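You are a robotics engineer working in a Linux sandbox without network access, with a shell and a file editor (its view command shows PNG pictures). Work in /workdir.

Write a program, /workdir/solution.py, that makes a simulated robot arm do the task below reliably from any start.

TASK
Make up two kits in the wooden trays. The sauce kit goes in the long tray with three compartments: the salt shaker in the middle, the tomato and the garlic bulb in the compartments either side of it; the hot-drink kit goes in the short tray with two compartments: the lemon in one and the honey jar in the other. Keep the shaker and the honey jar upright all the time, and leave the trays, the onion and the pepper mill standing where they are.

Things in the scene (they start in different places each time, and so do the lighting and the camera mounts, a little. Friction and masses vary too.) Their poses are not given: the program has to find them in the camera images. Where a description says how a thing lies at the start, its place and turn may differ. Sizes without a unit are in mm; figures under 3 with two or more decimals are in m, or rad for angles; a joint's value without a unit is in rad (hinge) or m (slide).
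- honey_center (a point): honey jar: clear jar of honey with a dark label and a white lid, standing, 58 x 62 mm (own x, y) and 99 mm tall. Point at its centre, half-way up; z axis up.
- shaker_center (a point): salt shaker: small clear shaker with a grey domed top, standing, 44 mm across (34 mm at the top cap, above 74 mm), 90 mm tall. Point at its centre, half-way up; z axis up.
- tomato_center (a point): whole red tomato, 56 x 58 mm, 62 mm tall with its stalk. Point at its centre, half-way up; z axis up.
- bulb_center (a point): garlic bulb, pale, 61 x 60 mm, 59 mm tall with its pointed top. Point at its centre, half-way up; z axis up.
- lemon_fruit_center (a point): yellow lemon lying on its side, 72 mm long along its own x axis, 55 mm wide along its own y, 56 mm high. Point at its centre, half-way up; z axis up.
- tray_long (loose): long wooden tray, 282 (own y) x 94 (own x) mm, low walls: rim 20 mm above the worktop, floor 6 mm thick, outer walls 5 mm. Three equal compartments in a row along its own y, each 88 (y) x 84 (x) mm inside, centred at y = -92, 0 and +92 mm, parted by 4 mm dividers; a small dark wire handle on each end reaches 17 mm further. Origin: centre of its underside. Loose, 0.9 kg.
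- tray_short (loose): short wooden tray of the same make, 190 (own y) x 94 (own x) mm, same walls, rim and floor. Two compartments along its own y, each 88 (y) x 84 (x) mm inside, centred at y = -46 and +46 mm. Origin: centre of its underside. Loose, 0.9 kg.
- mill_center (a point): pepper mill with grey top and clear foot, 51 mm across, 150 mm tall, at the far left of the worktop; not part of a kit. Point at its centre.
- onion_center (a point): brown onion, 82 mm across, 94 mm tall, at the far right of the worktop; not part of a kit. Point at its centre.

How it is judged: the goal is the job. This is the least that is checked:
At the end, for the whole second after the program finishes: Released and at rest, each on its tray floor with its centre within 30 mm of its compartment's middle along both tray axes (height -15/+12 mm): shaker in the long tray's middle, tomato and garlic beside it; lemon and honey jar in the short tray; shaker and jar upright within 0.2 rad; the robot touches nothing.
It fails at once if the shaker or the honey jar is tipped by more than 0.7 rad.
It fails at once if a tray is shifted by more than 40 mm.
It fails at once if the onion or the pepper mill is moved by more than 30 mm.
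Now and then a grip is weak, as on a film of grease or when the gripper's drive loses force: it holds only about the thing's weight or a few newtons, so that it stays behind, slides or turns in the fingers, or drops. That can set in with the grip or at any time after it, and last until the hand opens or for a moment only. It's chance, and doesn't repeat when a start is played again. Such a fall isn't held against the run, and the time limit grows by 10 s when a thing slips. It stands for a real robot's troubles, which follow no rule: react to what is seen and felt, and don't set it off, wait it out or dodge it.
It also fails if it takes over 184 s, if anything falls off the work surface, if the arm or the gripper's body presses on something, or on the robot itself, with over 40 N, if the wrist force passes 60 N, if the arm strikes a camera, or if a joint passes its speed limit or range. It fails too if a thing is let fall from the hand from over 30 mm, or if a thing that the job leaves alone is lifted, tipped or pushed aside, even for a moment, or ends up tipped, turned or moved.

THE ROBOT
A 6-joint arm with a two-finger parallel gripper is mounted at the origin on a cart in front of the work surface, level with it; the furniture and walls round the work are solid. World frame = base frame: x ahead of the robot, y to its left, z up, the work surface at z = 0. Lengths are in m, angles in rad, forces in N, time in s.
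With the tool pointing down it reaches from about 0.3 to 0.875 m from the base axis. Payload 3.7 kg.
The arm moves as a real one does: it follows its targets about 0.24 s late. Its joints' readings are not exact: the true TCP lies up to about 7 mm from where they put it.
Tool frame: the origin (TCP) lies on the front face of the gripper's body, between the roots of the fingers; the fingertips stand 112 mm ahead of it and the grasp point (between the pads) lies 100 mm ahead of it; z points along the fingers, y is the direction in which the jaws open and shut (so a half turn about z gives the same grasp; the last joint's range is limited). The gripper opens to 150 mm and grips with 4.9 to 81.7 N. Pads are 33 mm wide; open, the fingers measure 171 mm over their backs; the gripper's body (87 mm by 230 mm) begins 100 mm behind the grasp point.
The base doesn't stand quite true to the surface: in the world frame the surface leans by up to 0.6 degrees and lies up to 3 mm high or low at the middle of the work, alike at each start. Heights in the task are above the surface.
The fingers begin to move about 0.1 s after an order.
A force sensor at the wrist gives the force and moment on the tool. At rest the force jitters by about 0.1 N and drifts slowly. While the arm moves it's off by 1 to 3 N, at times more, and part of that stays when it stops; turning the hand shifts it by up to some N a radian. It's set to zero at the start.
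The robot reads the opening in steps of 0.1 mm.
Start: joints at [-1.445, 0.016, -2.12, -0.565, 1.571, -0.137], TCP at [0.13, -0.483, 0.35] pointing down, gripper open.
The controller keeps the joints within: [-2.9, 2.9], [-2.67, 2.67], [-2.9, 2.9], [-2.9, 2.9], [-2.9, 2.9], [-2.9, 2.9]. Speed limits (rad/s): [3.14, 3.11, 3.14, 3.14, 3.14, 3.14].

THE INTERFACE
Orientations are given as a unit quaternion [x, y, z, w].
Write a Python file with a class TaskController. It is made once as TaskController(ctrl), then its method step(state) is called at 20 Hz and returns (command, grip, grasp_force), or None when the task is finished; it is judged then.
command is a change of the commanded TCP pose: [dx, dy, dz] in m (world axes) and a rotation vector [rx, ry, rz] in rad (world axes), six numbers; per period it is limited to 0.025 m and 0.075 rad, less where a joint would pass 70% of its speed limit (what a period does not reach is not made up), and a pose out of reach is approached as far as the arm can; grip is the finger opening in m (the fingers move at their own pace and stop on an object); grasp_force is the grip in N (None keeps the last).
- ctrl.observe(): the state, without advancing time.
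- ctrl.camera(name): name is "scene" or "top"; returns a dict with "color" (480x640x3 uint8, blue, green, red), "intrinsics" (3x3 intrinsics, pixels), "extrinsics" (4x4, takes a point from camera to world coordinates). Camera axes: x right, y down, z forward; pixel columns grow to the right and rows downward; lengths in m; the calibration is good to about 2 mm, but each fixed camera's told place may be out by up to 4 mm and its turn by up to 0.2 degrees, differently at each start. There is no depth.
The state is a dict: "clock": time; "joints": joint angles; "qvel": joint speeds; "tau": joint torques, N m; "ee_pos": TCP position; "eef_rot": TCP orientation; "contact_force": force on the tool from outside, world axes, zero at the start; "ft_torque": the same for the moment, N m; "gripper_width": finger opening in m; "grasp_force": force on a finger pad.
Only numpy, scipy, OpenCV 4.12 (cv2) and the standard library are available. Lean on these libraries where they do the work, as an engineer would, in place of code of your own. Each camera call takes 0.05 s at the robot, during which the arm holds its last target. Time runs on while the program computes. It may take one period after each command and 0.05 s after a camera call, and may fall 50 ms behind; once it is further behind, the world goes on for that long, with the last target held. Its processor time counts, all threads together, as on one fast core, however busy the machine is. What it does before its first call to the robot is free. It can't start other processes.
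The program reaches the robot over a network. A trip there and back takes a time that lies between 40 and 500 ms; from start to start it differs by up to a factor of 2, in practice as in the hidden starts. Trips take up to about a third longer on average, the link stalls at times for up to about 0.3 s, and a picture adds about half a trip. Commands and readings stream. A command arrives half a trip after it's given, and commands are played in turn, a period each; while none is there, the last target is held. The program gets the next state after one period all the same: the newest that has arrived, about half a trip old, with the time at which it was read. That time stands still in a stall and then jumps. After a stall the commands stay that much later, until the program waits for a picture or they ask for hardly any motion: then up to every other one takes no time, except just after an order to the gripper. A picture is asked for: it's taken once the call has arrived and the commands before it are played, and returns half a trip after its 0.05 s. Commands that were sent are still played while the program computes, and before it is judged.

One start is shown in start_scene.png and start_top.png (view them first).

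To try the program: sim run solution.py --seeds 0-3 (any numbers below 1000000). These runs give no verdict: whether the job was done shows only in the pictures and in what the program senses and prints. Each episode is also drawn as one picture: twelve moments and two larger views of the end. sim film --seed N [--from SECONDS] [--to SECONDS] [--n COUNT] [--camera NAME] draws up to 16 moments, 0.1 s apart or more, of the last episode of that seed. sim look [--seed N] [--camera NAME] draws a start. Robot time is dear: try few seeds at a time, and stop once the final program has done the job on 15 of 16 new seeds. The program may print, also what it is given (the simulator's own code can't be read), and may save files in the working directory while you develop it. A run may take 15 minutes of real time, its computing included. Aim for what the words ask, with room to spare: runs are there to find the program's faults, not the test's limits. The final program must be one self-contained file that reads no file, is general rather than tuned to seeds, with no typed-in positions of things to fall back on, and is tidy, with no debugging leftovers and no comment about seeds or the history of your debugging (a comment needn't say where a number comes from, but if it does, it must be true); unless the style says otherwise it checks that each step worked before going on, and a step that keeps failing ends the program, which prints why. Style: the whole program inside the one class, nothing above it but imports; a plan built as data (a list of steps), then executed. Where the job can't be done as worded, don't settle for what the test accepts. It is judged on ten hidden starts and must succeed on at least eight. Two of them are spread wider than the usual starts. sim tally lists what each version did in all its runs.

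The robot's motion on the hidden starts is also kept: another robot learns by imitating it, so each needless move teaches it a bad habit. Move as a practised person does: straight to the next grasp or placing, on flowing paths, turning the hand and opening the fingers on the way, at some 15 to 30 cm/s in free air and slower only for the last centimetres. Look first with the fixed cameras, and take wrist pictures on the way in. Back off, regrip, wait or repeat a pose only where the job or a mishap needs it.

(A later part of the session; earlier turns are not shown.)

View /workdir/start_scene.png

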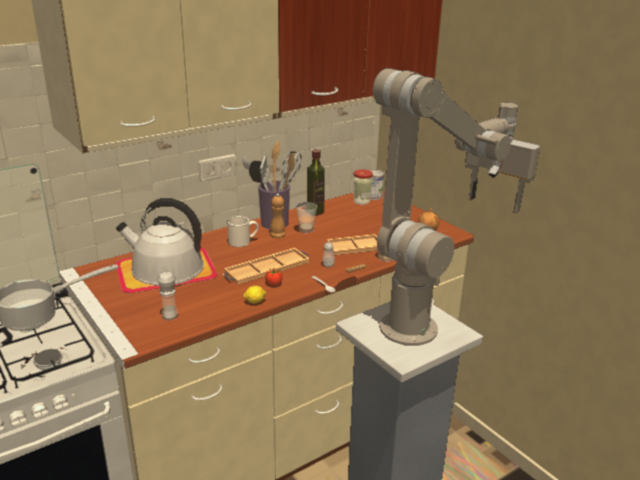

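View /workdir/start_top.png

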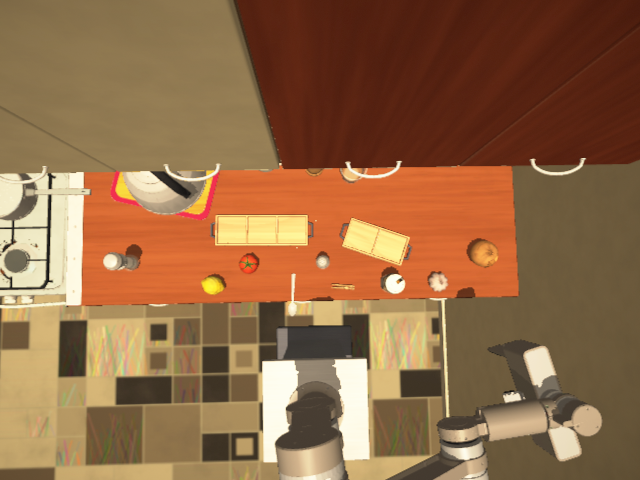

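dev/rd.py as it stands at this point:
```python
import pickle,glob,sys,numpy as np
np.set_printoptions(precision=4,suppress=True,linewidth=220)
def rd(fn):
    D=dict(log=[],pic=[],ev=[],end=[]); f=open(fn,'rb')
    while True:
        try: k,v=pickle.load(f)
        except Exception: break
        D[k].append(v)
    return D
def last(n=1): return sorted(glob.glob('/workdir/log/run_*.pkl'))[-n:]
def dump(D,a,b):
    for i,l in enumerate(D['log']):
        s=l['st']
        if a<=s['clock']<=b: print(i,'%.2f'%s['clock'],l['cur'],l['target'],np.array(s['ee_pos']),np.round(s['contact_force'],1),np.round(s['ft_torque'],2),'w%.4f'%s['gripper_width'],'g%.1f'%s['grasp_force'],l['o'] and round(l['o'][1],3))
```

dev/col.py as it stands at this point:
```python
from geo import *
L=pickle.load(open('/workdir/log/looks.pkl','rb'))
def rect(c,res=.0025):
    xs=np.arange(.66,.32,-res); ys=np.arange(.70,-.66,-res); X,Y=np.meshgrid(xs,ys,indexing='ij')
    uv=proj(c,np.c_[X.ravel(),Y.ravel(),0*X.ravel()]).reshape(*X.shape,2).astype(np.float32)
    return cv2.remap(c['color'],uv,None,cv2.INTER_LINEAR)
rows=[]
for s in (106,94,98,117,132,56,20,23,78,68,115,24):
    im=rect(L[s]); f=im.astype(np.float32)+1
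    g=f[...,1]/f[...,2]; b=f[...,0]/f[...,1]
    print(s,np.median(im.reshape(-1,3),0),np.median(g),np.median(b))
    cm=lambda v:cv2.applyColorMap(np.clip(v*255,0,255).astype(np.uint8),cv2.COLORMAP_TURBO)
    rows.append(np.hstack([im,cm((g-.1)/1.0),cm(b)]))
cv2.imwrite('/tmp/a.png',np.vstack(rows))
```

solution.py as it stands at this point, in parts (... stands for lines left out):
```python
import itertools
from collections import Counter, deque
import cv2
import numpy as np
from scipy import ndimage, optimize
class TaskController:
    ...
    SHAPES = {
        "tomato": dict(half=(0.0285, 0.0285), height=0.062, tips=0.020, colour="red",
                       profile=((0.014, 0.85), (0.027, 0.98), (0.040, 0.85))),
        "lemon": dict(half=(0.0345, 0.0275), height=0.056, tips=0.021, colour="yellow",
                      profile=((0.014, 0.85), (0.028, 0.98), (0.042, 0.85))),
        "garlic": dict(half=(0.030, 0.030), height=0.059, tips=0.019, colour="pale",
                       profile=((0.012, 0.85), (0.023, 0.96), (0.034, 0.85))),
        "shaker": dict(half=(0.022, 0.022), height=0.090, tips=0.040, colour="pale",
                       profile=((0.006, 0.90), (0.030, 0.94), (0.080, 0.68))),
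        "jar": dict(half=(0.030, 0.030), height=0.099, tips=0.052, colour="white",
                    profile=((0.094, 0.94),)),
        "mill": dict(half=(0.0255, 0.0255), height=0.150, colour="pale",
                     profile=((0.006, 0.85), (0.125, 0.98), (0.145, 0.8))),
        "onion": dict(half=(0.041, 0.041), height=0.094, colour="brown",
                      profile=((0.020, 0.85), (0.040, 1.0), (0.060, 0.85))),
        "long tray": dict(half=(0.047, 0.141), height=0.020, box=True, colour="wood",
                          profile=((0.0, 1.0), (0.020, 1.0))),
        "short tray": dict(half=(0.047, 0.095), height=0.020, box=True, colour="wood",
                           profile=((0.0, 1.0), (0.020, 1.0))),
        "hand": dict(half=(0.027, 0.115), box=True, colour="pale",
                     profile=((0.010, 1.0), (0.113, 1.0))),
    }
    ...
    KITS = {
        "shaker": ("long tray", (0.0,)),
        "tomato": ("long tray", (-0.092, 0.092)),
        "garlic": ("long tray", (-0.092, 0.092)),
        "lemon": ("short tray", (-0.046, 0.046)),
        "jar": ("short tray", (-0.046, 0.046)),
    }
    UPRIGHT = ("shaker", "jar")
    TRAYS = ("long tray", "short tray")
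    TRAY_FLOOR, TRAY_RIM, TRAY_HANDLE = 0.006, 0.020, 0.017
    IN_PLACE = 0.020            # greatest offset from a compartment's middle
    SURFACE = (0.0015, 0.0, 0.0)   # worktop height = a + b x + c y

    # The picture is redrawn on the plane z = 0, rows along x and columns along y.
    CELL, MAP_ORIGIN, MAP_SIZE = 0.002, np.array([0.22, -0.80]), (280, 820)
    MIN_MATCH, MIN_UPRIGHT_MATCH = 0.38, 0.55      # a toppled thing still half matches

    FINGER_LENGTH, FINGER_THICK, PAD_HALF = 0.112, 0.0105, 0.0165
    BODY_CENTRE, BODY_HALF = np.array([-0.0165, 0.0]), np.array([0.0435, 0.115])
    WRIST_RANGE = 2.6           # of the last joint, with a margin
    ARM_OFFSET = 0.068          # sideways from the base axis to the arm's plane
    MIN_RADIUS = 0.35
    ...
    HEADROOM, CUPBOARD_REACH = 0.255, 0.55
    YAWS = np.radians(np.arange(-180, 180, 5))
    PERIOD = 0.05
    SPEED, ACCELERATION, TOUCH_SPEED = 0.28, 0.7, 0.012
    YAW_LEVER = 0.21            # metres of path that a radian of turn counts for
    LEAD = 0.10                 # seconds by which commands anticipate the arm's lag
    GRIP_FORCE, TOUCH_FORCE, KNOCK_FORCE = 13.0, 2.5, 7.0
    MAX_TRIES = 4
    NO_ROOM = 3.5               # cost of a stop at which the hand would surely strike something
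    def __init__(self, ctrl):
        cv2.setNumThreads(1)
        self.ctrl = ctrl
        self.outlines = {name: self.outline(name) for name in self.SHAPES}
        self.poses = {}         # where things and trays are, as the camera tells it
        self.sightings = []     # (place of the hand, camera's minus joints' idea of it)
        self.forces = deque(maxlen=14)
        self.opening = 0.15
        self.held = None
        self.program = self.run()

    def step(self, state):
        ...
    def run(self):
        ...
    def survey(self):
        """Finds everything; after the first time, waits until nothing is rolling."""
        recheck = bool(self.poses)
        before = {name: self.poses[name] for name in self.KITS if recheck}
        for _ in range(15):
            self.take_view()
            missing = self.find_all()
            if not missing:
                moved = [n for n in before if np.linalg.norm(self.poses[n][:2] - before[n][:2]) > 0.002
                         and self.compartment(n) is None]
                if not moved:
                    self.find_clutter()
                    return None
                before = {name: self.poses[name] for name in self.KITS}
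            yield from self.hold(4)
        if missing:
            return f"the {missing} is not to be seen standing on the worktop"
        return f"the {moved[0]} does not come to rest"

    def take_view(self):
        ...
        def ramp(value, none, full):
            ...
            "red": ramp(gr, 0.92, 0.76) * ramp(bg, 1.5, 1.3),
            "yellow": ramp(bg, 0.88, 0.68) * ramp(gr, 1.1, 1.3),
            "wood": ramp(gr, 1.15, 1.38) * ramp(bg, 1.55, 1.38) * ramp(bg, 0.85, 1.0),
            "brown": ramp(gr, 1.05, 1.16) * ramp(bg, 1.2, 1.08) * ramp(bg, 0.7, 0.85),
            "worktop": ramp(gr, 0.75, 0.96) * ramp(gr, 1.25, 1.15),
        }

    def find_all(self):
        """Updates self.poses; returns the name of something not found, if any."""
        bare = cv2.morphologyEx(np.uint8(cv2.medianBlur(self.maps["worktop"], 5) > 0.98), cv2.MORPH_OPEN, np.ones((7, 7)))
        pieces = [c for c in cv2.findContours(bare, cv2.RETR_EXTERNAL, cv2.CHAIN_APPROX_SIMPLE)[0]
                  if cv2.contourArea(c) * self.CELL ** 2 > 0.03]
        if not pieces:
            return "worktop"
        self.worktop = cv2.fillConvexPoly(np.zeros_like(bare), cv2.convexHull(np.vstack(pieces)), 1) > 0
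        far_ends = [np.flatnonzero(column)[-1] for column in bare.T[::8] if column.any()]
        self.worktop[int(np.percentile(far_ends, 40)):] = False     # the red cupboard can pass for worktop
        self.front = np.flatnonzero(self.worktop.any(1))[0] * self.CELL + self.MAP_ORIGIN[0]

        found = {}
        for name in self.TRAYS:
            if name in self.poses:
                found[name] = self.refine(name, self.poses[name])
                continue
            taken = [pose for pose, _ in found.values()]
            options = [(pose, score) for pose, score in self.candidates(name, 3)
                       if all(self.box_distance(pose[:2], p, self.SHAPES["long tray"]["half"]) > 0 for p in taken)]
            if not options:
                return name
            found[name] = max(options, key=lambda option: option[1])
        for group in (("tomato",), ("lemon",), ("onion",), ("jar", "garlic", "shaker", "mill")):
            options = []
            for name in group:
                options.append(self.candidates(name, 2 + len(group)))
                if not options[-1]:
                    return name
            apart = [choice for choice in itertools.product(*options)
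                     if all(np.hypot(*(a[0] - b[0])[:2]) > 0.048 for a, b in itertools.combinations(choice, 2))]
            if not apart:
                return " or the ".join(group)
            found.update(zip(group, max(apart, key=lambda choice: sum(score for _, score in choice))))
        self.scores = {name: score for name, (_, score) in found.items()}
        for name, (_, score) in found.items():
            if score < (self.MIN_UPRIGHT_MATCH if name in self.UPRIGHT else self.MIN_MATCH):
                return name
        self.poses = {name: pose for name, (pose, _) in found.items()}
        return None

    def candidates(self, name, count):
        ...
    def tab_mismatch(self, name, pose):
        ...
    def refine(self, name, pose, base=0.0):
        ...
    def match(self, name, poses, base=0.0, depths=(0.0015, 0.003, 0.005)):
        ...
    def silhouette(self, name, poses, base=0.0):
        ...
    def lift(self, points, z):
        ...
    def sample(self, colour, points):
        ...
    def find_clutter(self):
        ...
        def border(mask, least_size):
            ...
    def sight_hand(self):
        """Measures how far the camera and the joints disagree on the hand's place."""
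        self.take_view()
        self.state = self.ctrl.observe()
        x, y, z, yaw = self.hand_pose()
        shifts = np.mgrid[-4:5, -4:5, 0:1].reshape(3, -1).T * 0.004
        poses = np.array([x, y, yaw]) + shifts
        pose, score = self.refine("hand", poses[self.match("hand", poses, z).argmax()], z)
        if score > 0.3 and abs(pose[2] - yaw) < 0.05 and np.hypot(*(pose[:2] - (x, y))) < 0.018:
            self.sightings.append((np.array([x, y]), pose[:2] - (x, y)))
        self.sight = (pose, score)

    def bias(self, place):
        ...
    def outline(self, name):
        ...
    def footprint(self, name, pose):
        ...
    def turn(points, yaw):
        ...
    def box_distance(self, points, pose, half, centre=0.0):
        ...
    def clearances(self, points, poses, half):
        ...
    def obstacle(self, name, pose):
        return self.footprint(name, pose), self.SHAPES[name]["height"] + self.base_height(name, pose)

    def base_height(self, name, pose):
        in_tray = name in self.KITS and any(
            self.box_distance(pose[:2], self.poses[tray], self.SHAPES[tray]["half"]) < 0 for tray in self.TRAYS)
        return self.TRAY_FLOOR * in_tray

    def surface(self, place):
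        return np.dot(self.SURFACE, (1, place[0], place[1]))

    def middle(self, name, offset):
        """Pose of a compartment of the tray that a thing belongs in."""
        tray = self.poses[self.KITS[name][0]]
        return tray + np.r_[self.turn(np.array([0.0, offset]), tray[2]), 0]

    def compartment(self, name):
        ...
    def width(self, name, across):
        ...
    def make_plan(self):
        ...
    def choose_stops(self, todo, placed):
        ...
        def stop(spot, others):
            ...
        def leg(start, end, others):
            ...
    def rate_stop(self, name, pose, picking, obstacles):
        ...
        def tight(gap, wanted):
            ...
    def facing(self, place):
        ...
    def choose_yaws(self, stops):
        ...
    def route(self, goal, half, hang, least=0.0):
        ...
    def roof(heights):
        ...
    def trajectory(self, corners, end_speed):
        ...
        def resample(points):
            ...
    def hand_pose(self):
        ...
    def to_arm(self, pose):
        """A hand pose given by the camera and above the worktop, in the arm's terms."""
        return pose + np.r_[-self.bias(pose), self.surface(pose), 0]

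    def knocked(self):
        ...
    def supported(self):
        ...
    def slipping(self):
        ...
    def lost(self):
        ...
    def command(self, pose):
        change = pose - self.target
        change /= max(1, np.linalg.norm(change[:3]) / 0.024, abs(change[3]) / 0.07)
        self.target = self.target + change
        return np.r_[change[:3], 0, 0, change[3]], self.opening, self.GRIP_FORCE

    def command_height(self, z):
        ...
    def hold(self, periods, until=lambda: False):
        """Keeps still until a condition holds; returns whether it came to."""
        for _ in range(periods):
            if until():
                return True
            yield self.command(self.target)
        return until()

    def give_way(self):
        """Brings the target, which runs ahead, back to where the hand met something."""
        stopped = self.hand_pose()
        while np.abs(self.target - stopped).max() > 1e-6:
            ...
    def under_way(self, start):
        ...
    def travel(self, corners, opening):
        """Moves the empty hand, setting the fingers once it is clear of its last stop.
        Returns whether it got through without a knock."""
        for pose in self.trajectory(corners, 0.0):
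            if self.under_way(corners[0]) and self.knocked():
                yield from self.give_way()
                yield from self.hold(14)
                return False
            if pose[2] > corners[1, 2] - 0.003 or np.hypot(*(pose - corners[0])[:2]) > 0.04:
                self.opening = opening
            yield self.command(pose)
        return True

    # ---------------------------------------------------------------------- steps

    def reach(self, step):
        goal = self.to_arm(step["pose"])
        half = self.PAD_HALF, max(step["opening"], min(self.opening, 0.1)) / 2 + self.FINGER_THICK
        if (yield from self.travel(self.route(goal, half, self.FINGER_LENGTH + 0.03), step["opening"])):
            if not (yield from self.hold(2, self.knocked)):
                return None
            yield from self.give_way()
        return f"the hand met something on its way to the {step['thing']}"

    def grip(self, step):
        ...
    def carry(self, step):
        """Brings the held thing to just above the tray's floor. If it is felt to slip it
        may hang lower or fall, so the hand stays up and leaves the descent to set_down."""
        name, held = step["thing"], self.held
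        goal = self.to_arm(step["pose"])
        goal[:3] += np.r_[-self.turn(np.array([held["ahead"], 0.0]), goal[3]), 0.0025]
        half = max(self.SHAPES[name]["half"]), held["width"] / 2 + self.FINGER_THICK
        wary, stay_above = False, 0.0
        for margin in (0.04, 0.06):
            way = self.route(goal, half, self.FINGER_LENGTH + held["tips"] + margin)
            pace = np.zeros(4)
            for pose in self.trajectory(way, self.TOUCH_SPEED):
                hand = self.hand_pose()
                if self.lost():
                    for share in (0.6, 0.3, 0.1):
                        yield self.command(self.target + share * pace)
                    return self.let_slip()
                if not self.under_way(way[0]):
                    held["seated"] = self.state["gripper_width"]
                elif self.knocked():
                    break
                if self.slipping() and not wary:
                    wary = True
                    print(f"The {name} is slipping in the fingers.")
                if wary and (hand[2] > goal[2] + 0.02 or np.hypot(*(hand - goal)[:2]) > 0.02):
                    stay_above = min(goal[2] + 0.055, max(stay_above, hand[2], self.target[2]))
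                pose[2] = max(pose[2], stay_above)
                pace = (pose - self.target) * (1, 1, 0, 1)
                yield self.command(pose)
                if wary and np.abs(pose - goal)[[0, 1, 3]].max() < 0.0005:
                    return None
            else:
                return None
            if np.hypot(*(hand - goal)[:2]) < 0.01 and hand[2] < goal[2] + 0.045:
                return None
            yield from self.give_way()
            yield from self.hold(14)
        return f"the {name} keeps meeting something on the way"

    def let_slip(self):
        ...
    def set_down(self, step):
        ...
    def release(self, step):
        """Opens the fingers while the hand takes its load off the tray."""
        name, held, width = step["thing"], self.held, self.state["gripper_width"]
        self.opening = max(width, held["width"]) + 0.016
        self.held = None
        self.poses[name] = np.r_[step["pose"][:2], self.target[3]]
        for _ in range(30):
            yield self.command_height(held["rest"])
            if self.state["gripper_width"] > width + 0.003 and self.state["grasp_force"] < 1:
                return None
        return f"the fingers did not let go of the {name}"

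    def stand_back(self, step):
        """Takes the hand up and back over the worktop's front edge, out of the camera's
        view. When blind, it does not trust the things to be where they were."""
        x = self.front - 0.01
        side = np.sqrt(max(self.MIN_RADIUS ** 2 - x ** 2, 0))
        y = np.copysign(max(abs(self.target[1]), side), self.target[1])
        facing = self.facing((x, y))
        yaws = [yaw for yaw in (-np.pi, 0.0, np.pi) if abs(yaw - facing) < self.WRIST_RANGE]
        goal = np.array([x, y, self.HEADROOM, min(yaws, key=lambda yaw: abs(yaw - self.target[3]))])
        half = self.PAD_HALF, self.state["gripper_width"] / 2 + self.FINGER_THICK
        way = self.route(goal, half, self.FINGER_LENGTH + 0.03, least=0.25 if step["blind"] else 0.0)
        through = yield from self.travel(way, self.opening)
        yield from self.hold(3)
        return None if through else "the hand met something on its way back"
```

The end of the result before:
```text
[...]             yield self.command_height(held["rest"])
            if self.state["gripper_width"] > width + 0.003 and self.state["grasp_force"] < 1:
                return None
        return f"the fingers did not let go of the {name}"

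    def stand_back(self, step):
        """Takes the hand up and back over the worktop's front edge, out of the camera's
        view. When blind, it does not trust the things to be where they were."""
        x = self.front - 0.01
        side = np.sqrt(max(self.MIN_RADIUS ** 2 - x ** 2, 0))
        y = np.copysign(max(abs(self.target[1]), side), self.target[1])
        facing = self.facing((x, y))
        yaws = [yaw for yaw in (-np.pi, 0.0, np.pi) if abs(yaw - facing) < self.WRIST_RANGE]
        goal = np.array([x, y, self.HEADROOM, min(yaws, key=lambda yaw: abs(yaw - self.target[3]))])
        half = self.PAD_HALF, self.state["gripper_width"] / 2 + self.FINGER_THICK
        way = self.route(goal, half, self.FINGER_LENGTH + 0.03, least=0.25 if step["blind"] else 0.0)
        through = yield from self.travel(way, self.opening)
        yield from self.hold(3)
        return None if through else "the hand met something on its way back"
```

```bash
cd /workdir/dev; python3 - <<'E'
from rd import *
A=[]
for fn in last(7):
    D=rd(fn); L=D['log']; E=D['ev']
    for k,e in enumerate(E[:-1]):
        if e[1]=='grip': pz=np.array(L[E[k+1][0]]['st']['ee_pos']); ca=E[k+1][0]
        if e[1]=='release':
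            d=np.array(L[e[0]]['st']['ee_pos'])-pz
            if abs(d[2]-.006)<.006: A.append((d[0],d[1],1,d[2]-.006))
A=np.array(A); c=np.linalg.lstsq(A[:,:3],A[:,3],rcond=None)[0]; print(len(A),c,np.std(A[:,3]-A[:,:3]@c))
E
cd ..; python3 - <<'E'
s=open('solution.py').read()
def R(a,b):
    global s
    assert s.count(a)==1,(a,s.count(a)); s=s.replace(a,b)
R("SURFACE = (0.0015, 0.0, 0.0)   # worktop height = a + b x + c y","SURFACE_HEIGHT, SURFACE_LEAN = 0.0015, 0.004    # worktop's z at y = 0 and slope along y, found by touch")
R('''    def surface(self, place):
        return np.dot(self.SURFACE, (1, place[0], place[1]))

''','')
R("self.surface(pose), 0]","self.SURFACE_HEIGHT + self.SURFACE_LEAN * pose[1], 0]")
R("        self.scores = {name: score for name, (_, score) in found.items()}\n","")
R("        self.sight = (pose, score)\n","")
R("np.linalg.norm(change[:3]) / 0.024","np.linalg.norm(change[:3]) / 0.021")
R("if pose[2] > corners[1, 2] - 0.003 or np.hypot(*(pose - corners[0])[:2]) > 0.04:","if self.target[2] > corners[1, 2] - 0.005 or np.hypot(*(pose - corners[0])[:2]) > 0.04:")
R("through = yield from self.travel(way, self.opening)","through = yield from self.travel(way, max(self.opening, 0.08) if step[\"blind\"] else self.opening)")
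R("wary, stay_above = False, 0.0","wary, stay_above, rise = False, 0.0, 0.0")
R('''                pose[2] = max(pose[2], stay_above)
''','''                    rise = min(rise + 0.002, 0.015 * (name in self.UPRIGHT))
                pose[2] = max(pose[2] + rise, stay_above)
''')
R("if wary and np.abs(pose - goal)[[0, 1, 3]].max() < 0.0005:","if pose[2] == stay_above and np.abs(pose - goal)[[0, 1, 3]].max() < 0.0005:")
R('''                    self.find_clutter()
                    return None
''','''                    self.find_clutter()
                    return None
''')
R('''    def reach(self, step):
        goal''','''    def reach(self, step):
        """Brings the open fingers down round a thing."""
        goal''')
R('''        yield from self.hold(3)
        return None if through else "the hand met something on its way back"''','''        yield from self.hold(3)
        if step["blind"]:
            # The controller drops what it cannot do in a period, as in a sudden stop.
            yield from self.hold(20, lambda: np.abs(self.state["qvel"]).max() < 0.02)
            if np.linalg.norm((self.hand_pose() - self.target)[:3]) > 0.004:
                self.target = self.hand_pose()
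        return None if through else "the hand met something on its way back"''')
R('''        self.held = None
        self.program = self.run()
''','''        self.held = None        # what is known of the thing in the hand
        self.state = self.target = None
        self.eye = self.maps = self.worktop = self.front = self.flat_clutter = self.walls = None
        self.program = self.run()
''')
R('''        bare = cv2.morphologyEx(np.uint8(cv2.medianBlur(self.maps["worktop"], 5) > 0.98), cv2.MORPH_OPEN, np.ones((7, 7)))
''','''        bare = np.uint8(cv2.medianBlur(self.maps["worktop"], 5) > 0.98)
        bare = cv2.morphologyEx(bare, cv2.MORPH_OPEN, np.ones((7, 7)))
''')
# split the worktop search from the search for things
a=s.index("    def find_all(self):"); b=s.index("        found = {}\n")
body=s[a:b]
new=body.replace('''    def find_all(self):
        """Updates self.poses; returns the name of something not found, if any."""
''','''    def find_worktop(self):
        """Outlines the visible part of the worktop; returns whether there is one."""
''').replace('return "worktop"','return False').rstrip('\n')+'''
        return True

    def find_all(self):
        """Updates self.poses; returns the name of something not found, if any."""
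        if not self.find_worktop():
            return "worktop"
'''
s=s[:a]+new+s[b:]
R('return f"the {missing} is not to be seen standing on the worktop"','return f"the {missing} cannot be made out; it may be hidden, toppled or gone"')
open('solution.py','w').write(s)
E
awk 'length>120{print FILENAME": "FNR}' solution.py; cd dev; python3 mock.py | head -7; cd ..; sed -n 1,250p solution.py
```

```text
30 [-0.0026  0.0042 -0.0003] 0.0004637197857868839
seed time ok finger body tall carry_h q6 rmin zback xmax cpu
[[  0.    25.6    1.     4.21   9.1    7.6   59.84   0.47   0.35   0.     0.51   2.77]
 [  6.95  26.55   1.     6.46  20.66  21.63  59.95   0.65   0.35   0.     0.53   8.31]
 [ 69.5   28.83   1.    14.    30.57  34.56 104.1    1.29   0.37   0.19   0.55  16.67]
 [132.05  31.85   1.    20.09  38.7   67.36 144.32   2.19   0.43   0.24   0.58  19.99]
 [139.    32.85   1.    22.58  48.14  94.79 144.68   2.52   0.46   0.26   0.62  21.24]]
[[ 91.    29.95   1.     4.21  33.06  64.12 144.37   1.44   0.35   0.     0.54  17.07]
import itertools
from collections import Counter, deque

import cv2
import numpy as np
from scipy import ndimage, optimize


class TaskController:
    """Makes up the sauce kit and the hot-drink kit.

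    The top camera gives the pose of every thing and tray. From these a plan is
    built (a list of steps) and executed. Each step checks its own outcome; after
    a mishap the hand stands back, and what is left is seen and planned afresh.

    A thing's pose is (x, y, yaw). The hand always points down, and its pose is
    (x, y, z, yaw), yaw being the heading of the tool's x axis.
    """

    # half: half sizes along own x and y. profile: (height, scale of the outline)
    # of the slices that make up the silhouette seen on the colour map `colour`.
    # tips: height of the fingertips above the thing's underside when it is held.
    SHAPES = {
        "tomato": dict(half=(0.0285, 0.0285), height=0.062, tips=0.020, colour="red",
                       profile=((0.014, 0.85), (0.027, 0.98), (0.040, 0.85))),
        "lemon": dict(half=(0.0345, 0.0275), height=0.056, tips=0.021, colour="yellow",
                      profile=((0.014, 0.85), (0.028, 0.98), (0.042, 0.85))),
        "garlic": dict(half=(0.030, 0.030), height=0.059, tips=0.019, colour="pale",
                       profile=((0.012, 0.85), (0.023, 0.96), (0.034, 0.85))),
        "shaker": dict(half=(0.022, 0.022), height=0.090, tips=0.040, colour="pale",
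                       profile=((0.006, 0.90), (0.030, 0.94), (0.080, 0.68))),
        "jar": dict(half=(0.030, 0.030), height=0.099, tips=0.052, colour="white",
                    profile=((0.094, 0.94),)),
        "mill": dict(half=(0.0255, 0.0255), height=0.150, colour="pale",
                     profile=((0.006, 0.85), (0.125, 0.98), (0.145, 0.8))),
        "onion": dict(half=(0.041, 0.041), height=0.094, colour="brown",
                      profile=((0.020, 0.85), (0.040, 1.0), (0.060, 0.85))),
        "long tray": dict(half=(0.047, 0.141), height=0.020, box=True, colour="wood",
                          profile=((0.0, 1.0), (0.020, 1.0))),
        "short tray": dict(half=(0.047, 0.095), height=0.020, box=True, colour="wood",
                           profile=((0.0, 1.0), (0.020, 1.0))),
        "hand": dict(half=(0.027, 0.115), box=True, colour="pale",
                     profile=((0.010, 1.0), (0.113, 1.0))),
    }
    # Each thing's tray, and the compartments it may go in (along the tray's y).
    KITS = {
        "shaker": ("long tray", (0.0,)),
        "tomato": ("long tray", (-0.092, 0.092)),
        "garlic": ("long tray", (-0.092, 0.092)),
        "lemon": ("short tray", (-0.046, 0.046)),
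        "jar": ("short tray", (-0.046, 0.046)),
    }
    UPRIGHT = ("shaker", "jar")
    TRAYS = ("long tray", "short tray")
    TRAY_FLOOR, TRAY_RIM, TRAY_HANDLE = 0.006, 0.020, 0.017
    IN_PLACE = 0.020            # greatest offset from a compartment's middle
    SURFACE_HEIGHT, SURFACE_LEAN = 0.0015, 0.004    # worktop's z at y = 0 and slope along y, found by touch

    # The picture is redrawn on the plane z = 0, rows along x and columns along y.
    CELL, MAP_ORIGIN, MAP_SIZE = 0.002, np.array([0.22, -0.80]), (280, 820)
    MIN_MATCH, MIN_UPRIGHT_MATCH = 0.38, 0.55      # a toppled thing still half matches

    FINGER_LENGTH, FINGER_THICK, PAD_HALF = 0.112, 0.0105, 0.0165
    BODY_CENTRE, BODY_HALF = np.array([-0.0165, 0.0]), np.array([0.0435, 0.115])
    WRIST_RANGE = 2.6           # of the last joint, with a margin
    ARM_OFFSET = 0.068          # sideways from the base axis to the arm's plane
    MIN_RADIUS = 0.35
    # The wrist clears the wall cupboards with the TCP below this height or short of this x.
    HEADROOM, CUPBOARD_REACH = 0.255, 0.55
    YAWS = np.radians(np.arange(-180, 180, 5))

    PERIOD = 0.05
    SPEED, ACCELERATION, TOUCH_SPEED = 0.28, 0.7, 0.012
    YAW_LEVER = 0.21            # metres of path that a radian of turn counts for
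    LEAD = 0.10                 # seconds by which commands anticipate the arm's lag
    GRIP_FORCE, TOUCH_FORCE, KNOCK_FORCE = 13.0, 2.5, 7.0
    MAX_TRIES = 4
    NO_ROOM = 3.5               # cost of a stop at which the hand would surely strike something

    def __init__(self, ctrl):
        cv2.setNumThreads(1)
        self.ctrl = ctrl
        self.outlines = {name: self.outline(name) for name in self.SHAPES}
        self.poses = {}         # where things and trays are, as the camera tells it
        self.sightings = []     # (place of the hand, camera's minus joints' idea of it)
        self.forces = deque(maxlen=14)
        self.opening = 0.15
        self.held = None        # what is known of the thing in the hand
        self.state = self.target = None
        self.eye = self.maps = self.worktop = self.front = self.flat_clutter = self.walls = None
        self.program = self.run()

    def step(self, state):
        self.state = state
        self.forces.append(np.array(state["contact_force"]))
        return next(self.program, None)

    # ------------------------------------------------------------------ executive

    def run(self):
        self.target = self.hand_pose()
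        tries = Counter()
        while True:
            problem = yield from self.survey()
            plan = [{"do": "finish", "why": f"Stopped: {problem}."}] if problem else self.make_plan()
            for step in plan:
                if step["do"] == "finish":
                    print(step["why"])
                    return
                if step["do"] == "reach":
                    tries[step["thing"]] += 1
                    if tries[step["thing"]] > self.MAX_TRIES:
                        print(f"Stopped: the {step['thing']} is not in its place after {self.MAX_TRIES} tries.")
                        return
                problem = yield from getattr(self, step["do"])(step)
                if problem:
                    print(f"Step '{step['do']}' failed: {problem}.")
                    if self.held:
                        print(f"Stopped, with the {self.held['thing']} still in the hand.")
                        return
                    yield from self.stand_back({"blind": True})
                    break

    # ----------------------------------------------------------------- perception

    def survey(self):
        """Finds everything; after the first time, waits until nothing is rolling."""
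        recheck = bool(self.poses)
        before = {name: self.poses[name] for name in self.KITS if recheck}
        for _ in range(15):
            self.take_view()
            missing = self.find_all()
            if not missing:
                moved = [n for n in before if np.linalg.norm(self.poses[n][:2] - before[n][:2]) > 0.002
                         and self.compartment(n) is None]
                if not moved:
                    self.find_clutter()
                    return None
                before = {name: self.poses[name] for name in self.KITS}
            yield from self.hold(4)
        if missing:
            return f"the {missing} cannot be made out; it may be hidden, toppled or gone"
        return f"the {moved[0]} does not come to rest"

    def take_view(self):
        """Turns a top picture into colour maps. Channel ratios, taken relative to
        the worktop's, depend little on shadows or on the colour of the light."""
        shot = self.ctrl.camera("top")
        self.eye = np.array(shot["extrinsics"])[:3, 3]
        plane = np.array([[0, self.CELL, self.MAP_ORIGIN[0]], [self.CELL, 0, self.MAP_ORIGIN[1]],
                          [0, 0, 0], [0, 0, 1]])
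        warp = shot["intrinsics"] @ np.linalg.inv(shot["extrinsics"])[:3] @ plane
        image = cv2.warpPerspective(shot["color"], warp, self.MAP_SIZE[::-1],
                                    flags=cv2.INTER_LINEAR | cv2.WARP_INVERSE_MAP)
        blue, green, red = cv2.split(image.astype(np.float32) + 1)
        gr, bg = green / red, blue / green
        orange = ((gr > 0.35) & (gr < 0.7) & (red > 0.6 * np.median(red[::4, ::4])))[::4, ::4]
        unclipped = orange & (red[::4, ::4] < 250)
        if unclipped.sum() > 0.15 * orange.sum():
            orange = unclipped
        gr, bg, blue = (m / np.median(m[::4, ::4][orange]) for m in (gr, bg, blue))

        def ramp(value, none, full):
            return np.clip((value - none) / (full - none), 0, 1)

        # A clipped channel inflates the ratio that it divides.
        gr -= ramp(red, 248, 256) * np.clip(gr - 1, 0, 0.18)
        bg -= ramp(green, 248, 256) * np.clip(bg - 1.2, 0, 0.12)
        pale = ramp(bg, 1.28, 1.50) * ramp(gr, 1.1, 1.3)
        self.maps = {
            "pale": pale,
            "white": pale * ramp(blue, 1.7, 2.6),
            "red": ramp(gr, 0.92, 0.76) * ramp(bg, 1.5, 1.3),
            "yellow": ramp(bg, 0.88, 0.68) * ramp(gr, 1.1, 1.3),
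            "wood": ramp(gr, 1.15, 1.38) * ramp(bg, 1.55, 1.38) * ramp(bg, 0.85, 1.0),
            "brown": ramp(gr, 1.05, 1.16) * ramp(bg, 1.2, 1.08) * ramp(bg, 0.7, 0.85),
            "worktop": ramp(gr, 0.75, 0.96) * ramp(gr, 1.25, 1.15),
        }

    def find_worktop(self):
        """Outlines the visible part of the worktop; returns whether there is one."""
        bare = np.uint8(cv2.medianBlur(self.maps["worktop"], 5) > 0.98)
        bare = cv2.morphologyEx(bare, cv2.MORPH_OPEN, np.ones((7, 7)))
        pieces = [c for c in cv2.findContours(bare, cv2.RETR_EXTERNAL, cv2.CHAIN_APPROX_SIMPLE)[0]
                  if cv2.contourArea(c) * self.CELL ** 2 > 0.03]
        if not pieces:
            return False
        self.worktop = cv2.fillConvexPoly(np.zeros_like(bare), cv2.convexHull(np.vstack(pieces)), 1) > 0
        far_ends = [np.flatnonzero(column)[-1] for column in bare.T[::8] if column.any()]
        self.worktop[int(np.percentile(far_ends, 40)):] = False     # the red cupboard can pass for worktop
        self.front = np.flatnonzero(self.worktop.any(1))[0] * self.CELL + self.MAP_ORIGIN[0]
        return True

    def find_all(self):
        """Updates self.poses; returns the name of something not found, if any."""
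        if not self.find_worktop():
            return "worktop"
        found = {}
        for name in self.TRAYS:
            if name in self.poses:
                found[name] = self.refine(name, self.poses[name])
                continue
            taken = [pose for pose, _ in found.values()]
            options = [(pose, score) for pose, score in self.candidates(name, 3)
                       if all(self.box_distance(pose[:2], p, self.SHAPES["long tray"]["half"]) > 0 for p in taken)]
            if not options:
                return name
            found[name] = max(options, key=lambda option: option[1])
        for group in (("tomato",), ("lemon",), ("onion",), ("jar", "garlic", "shaker", "mill")):
            options = []
            for name in group:
                options.append(self.candidates(name, 2 + len(group)))
                if not options[-1]:
                    return name
            apart = [choice for choice in itertools.product(*options)
                     if all(np.hypot(*(a[0] - b[0])[:2]) > 0.048 for a, b in itertools.combinations(choice, 2))]
            if not apart:
                return " or the ".join(group)
            found.update(zip(group, max(apart, key=lambda choice: sum(score for _, score in choice))))
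        for name, (_, score) in found.items():
            if score < (self.MIN_UPRIGHT_MATCH if name in self.UPRIGHT else self.MIN_MATCH):
                return name
        self.poses = {name: pose for name, (pose, _) in found.items()}
        return None

    def candidates(self, name, count):
        """The best few (pose, score) of a shape, from patches of its colour."""
        shape = self.SHAPES[name]
        half, stride = shape["half"], 2
        patches = cv2.morphologyEx(np.uint8(self.maps[shape["colour"]][::stride, ::stride] > 0.4),
                                   cv2.MORPH_CLOSE, np.ones((3, 3) if shape.get("box") else (9, 9)))
        depth = cv2.distanceTransform(patches & self.worktop[::stride, ::stride], cv2.DIST_L2, 3) * stride * self.CELL
        fitting = depth > (0.85 if shape.get("box") else 0.55) * min(half)
        spots = np.argwhere(fitting) * stride * self.CELL + self.MAP_ORIGIN
        if not len(spots):
            return []
        spots = self.lift(spots[::3 if shape.get("box") else 1], np.mean(shape["profile"], 0)[0])
        yaws = [0.0] if half[0] == half[1] else np.arange(0, np.pi, 0.012 / max(half))
        poses = np.c_[np.repeat(spots, len(yaws), 0), np.tile(yaws, len(spots))]
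        scores = self.match(name, poses, depths=(0.006,))
        found, floor = [], 0.5 * scores.max()
        while len(poses) and len(found) < count and scores.max() >= floor:
            best = poses[scores.argmax()]
            pose, score = self.refine(name, best)
            found.append((pose, score - self.tab_mismatch(name, pose)))
            far = np.linalg.norm(poses[:, :2] - best[:2], axis=1) > 0.04
            poses, scores = poses[far], scores[far]
        return found

    def tab_mismatch(self, name, pose):
```

```bash
cd /workdir; cat > dev/ends.py <<'E'
import sys,glob,cv2,numpy as np,os
ims=[]
for s in sys.argv[1:]:
    f=max(glob.glob(f'/workdir/pics/film_*_{s}.png'),key=os.path.getmtime); im=cv2.imread(f)
    a=cv2.resize(im[815:975,70:530],None,fx=2,fy=2,interpolation=cv2.INTER_CUBIC); b=cv2.resize(im[840:1000,680:1080],None,fx=2,fy=2,interpolation=cv2.INTER_CUBIC)
    cv2.putText(a,s,(5,25),0,.8,(255,255,255),2); ims.append(np.hstack([a,b]))
cv2.imwrite('/tmp/a.png',cv2.convertScaleAbs(np.vstack(ims),alpha=1.25))
E
sim run solution.py --seeds 1000-1005; python3 dev/ends.py $(seq 1000 1005)
```

View /tmp/a.png

```text
seed 1000: ran (31.87 s, 0.58 s of it while the program computed)
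  peaks (forces smoothed over 0.04 s; joint_speed as a share of its limit): {'wrist_N': 22.55, 'joint_speed': 0.29}
  printed:
    Both kits are made up.
seed 1001: ran (29.73 s, 0.55 s of it while the program computed)
  peaks (forces smoothed over 0.04 s; joint_speed as a share of its limit): {'wrist_N': 17.75, 'joint_speed': 0.3}
  printed:
    Both kits are made up.
seed 1002: ran (37.07 s, 0.93 s of it while the program computed)
  peaks (forces smoothed over 0.04 s; joint_speed as a share of its limit): {'wrist_N': 15.0, 'joint_speed': 0.42}
  printed:
    The shaker is slipping in the fingers.
    Step 'carry' failed: the shaker slipped out of the fingers.
    The shaker is slipping in the fingers.
    Both kits are made up.
seed 1003: ran (29.21 s, 0.6 s of it while the program computed)
  peaks (forces smoothed over 0.04 s; joint_speed as a share of its limit): {'wrist_N': 14.63, 'joint_speed': 0.35}
  printed:
    Both kits are made up.
seed 1004: ran (30.02 s, 0.4 s of it while the program computed)
  peaks (forces smoothed over 0.04 s; joint_speed as a share of its limit): {'wrist_N': 18.19, 'joint_speed': 0.4}
  printed:
    Both kits are made up.
seed 1005: ran (32.79 s, 0.48 s of it while the program computed)
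  peaks (forces smoothed over 0.04 s; joint_speed as a share of its limit): {'wrist_N': 24.03, 'joint_speed': 0.33}
  printed:
    Both kits are made up.
seed 1000 drawn, picture: /workdir/pics/film_17_1000.png
seed 1001 drawn, picture: /workdir/pics/film_17_1001.png
seed 1002 drawn, picture: /workdir/pics/film_17_1002.png
seed 1003 drawn, picture: /workdir/pics/film_17_1003.png
seed 1004 drawn, picture: /workdir/pics/film_17_1004.png
seed 1005 drawn, picture: /workdir/pics/film_17_1005.png
6 run
```

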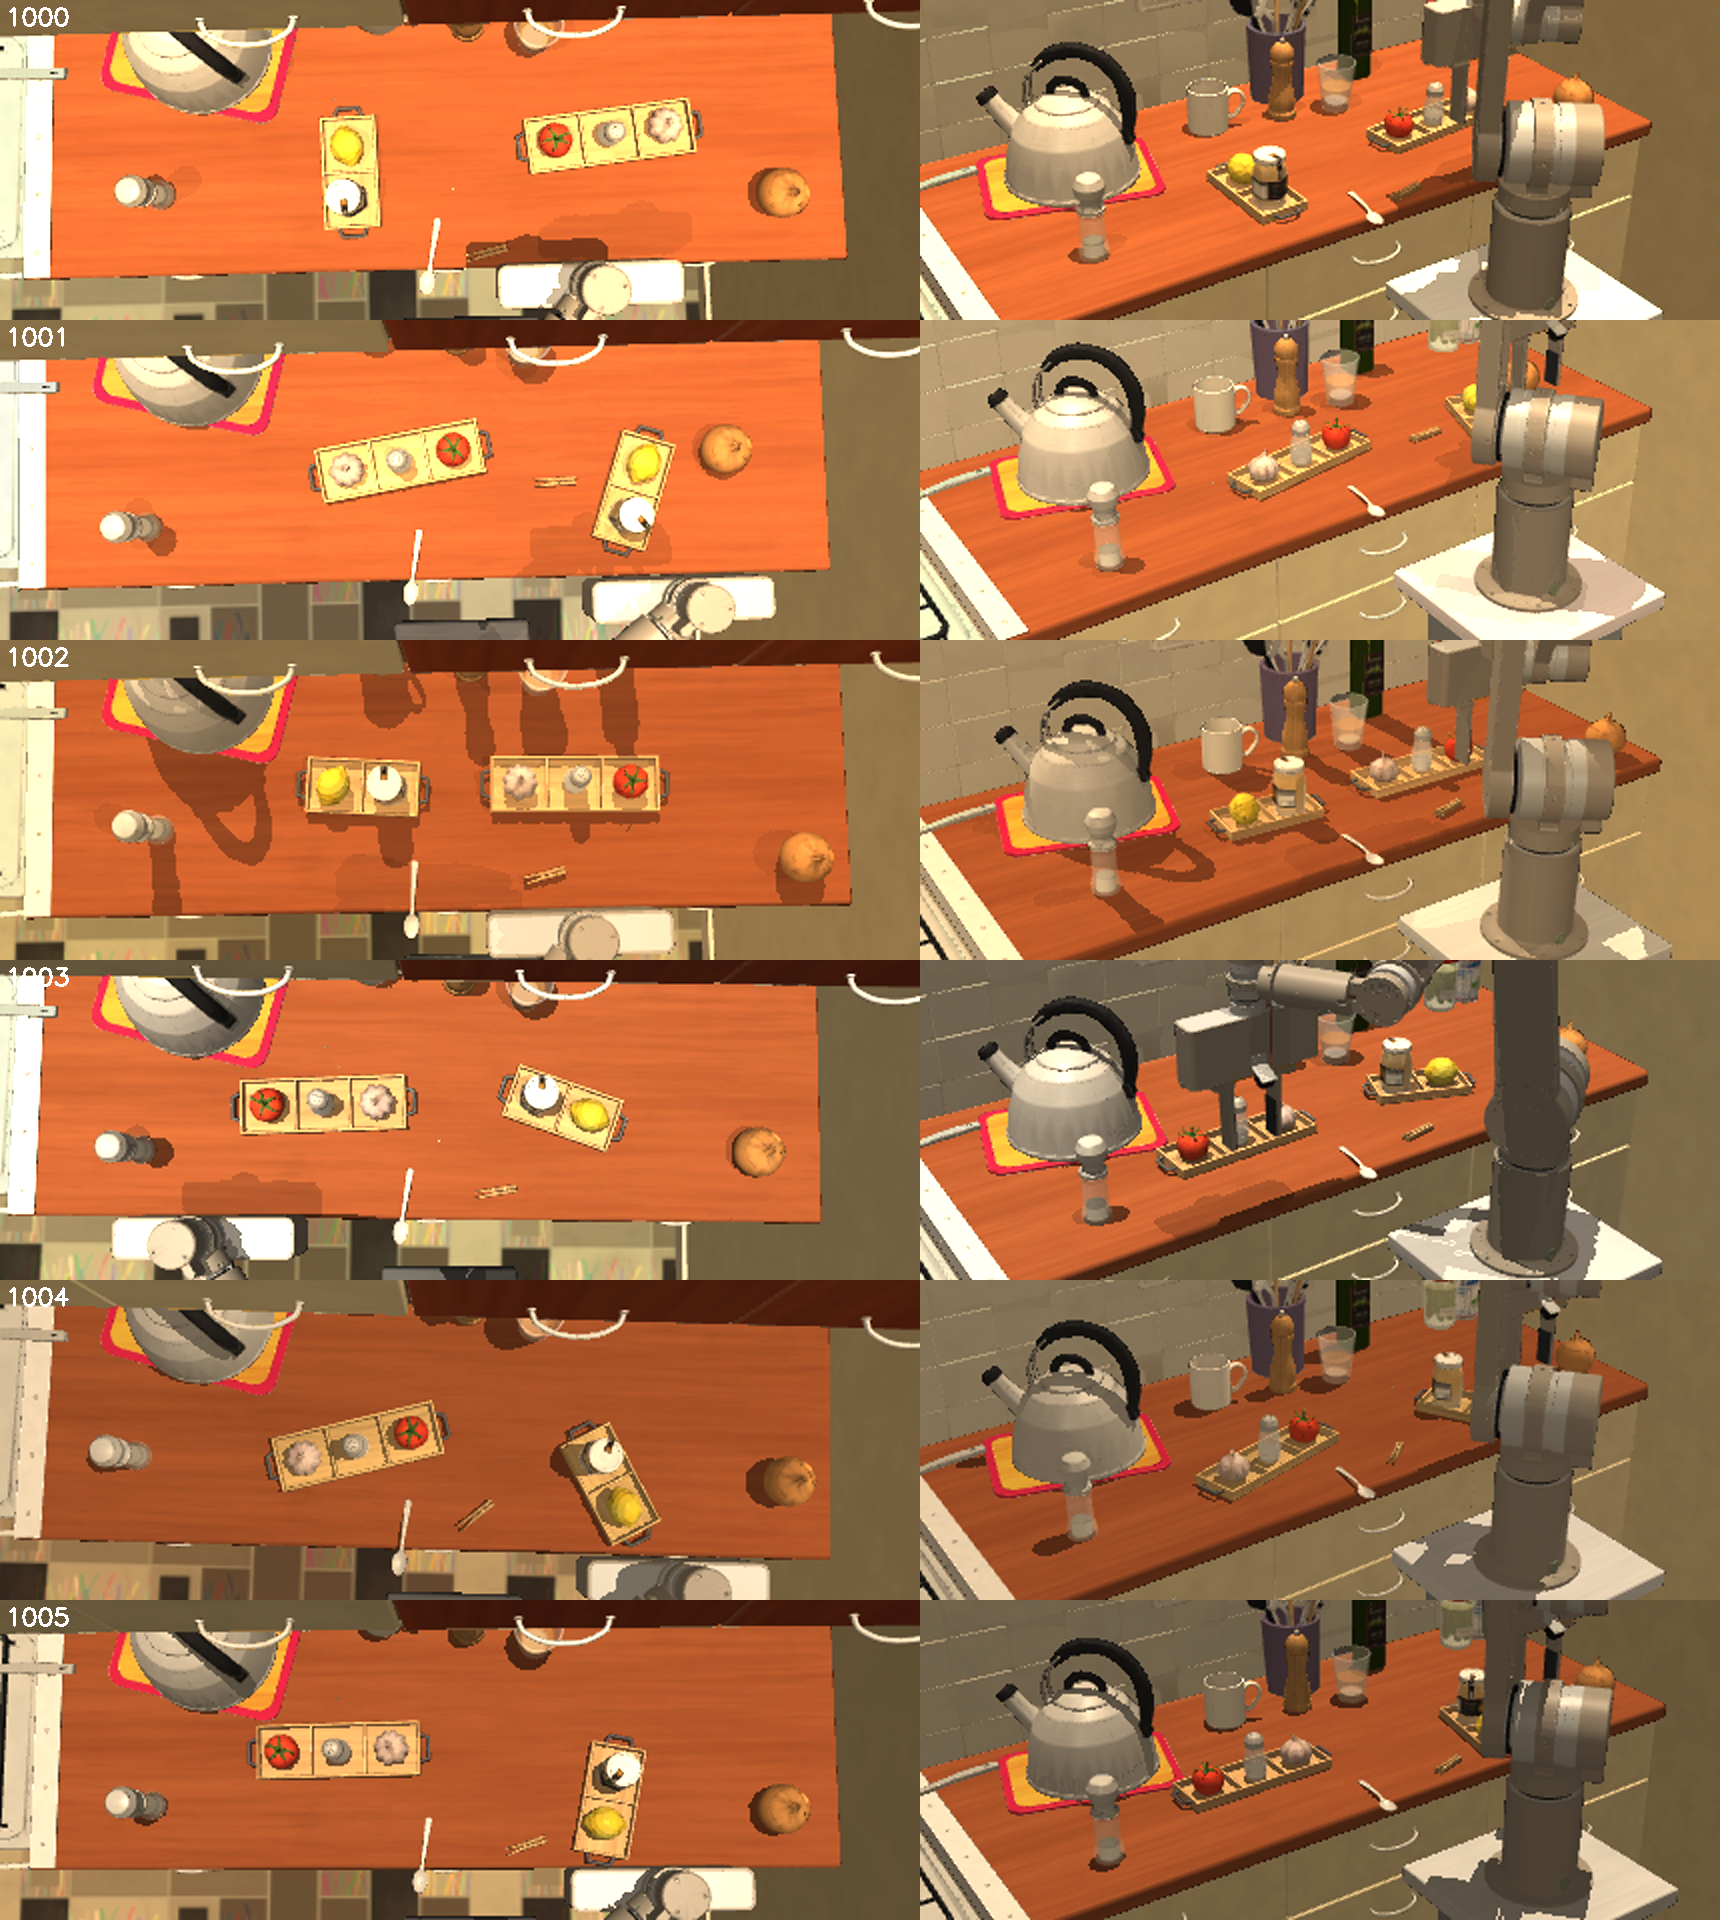

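```bash
cd /workdir; sim look --seed 1001 --camera top; sim film --seed 1002 --from 0 --to 37 --n 16 --camera top
```

```text
picture: /workdir/pics/look_170.png
picture: /workdir/pics/part_0_1002.png
```

View /workdir/pics/look_170.png

View /workdir/pics/part_0_1002.png

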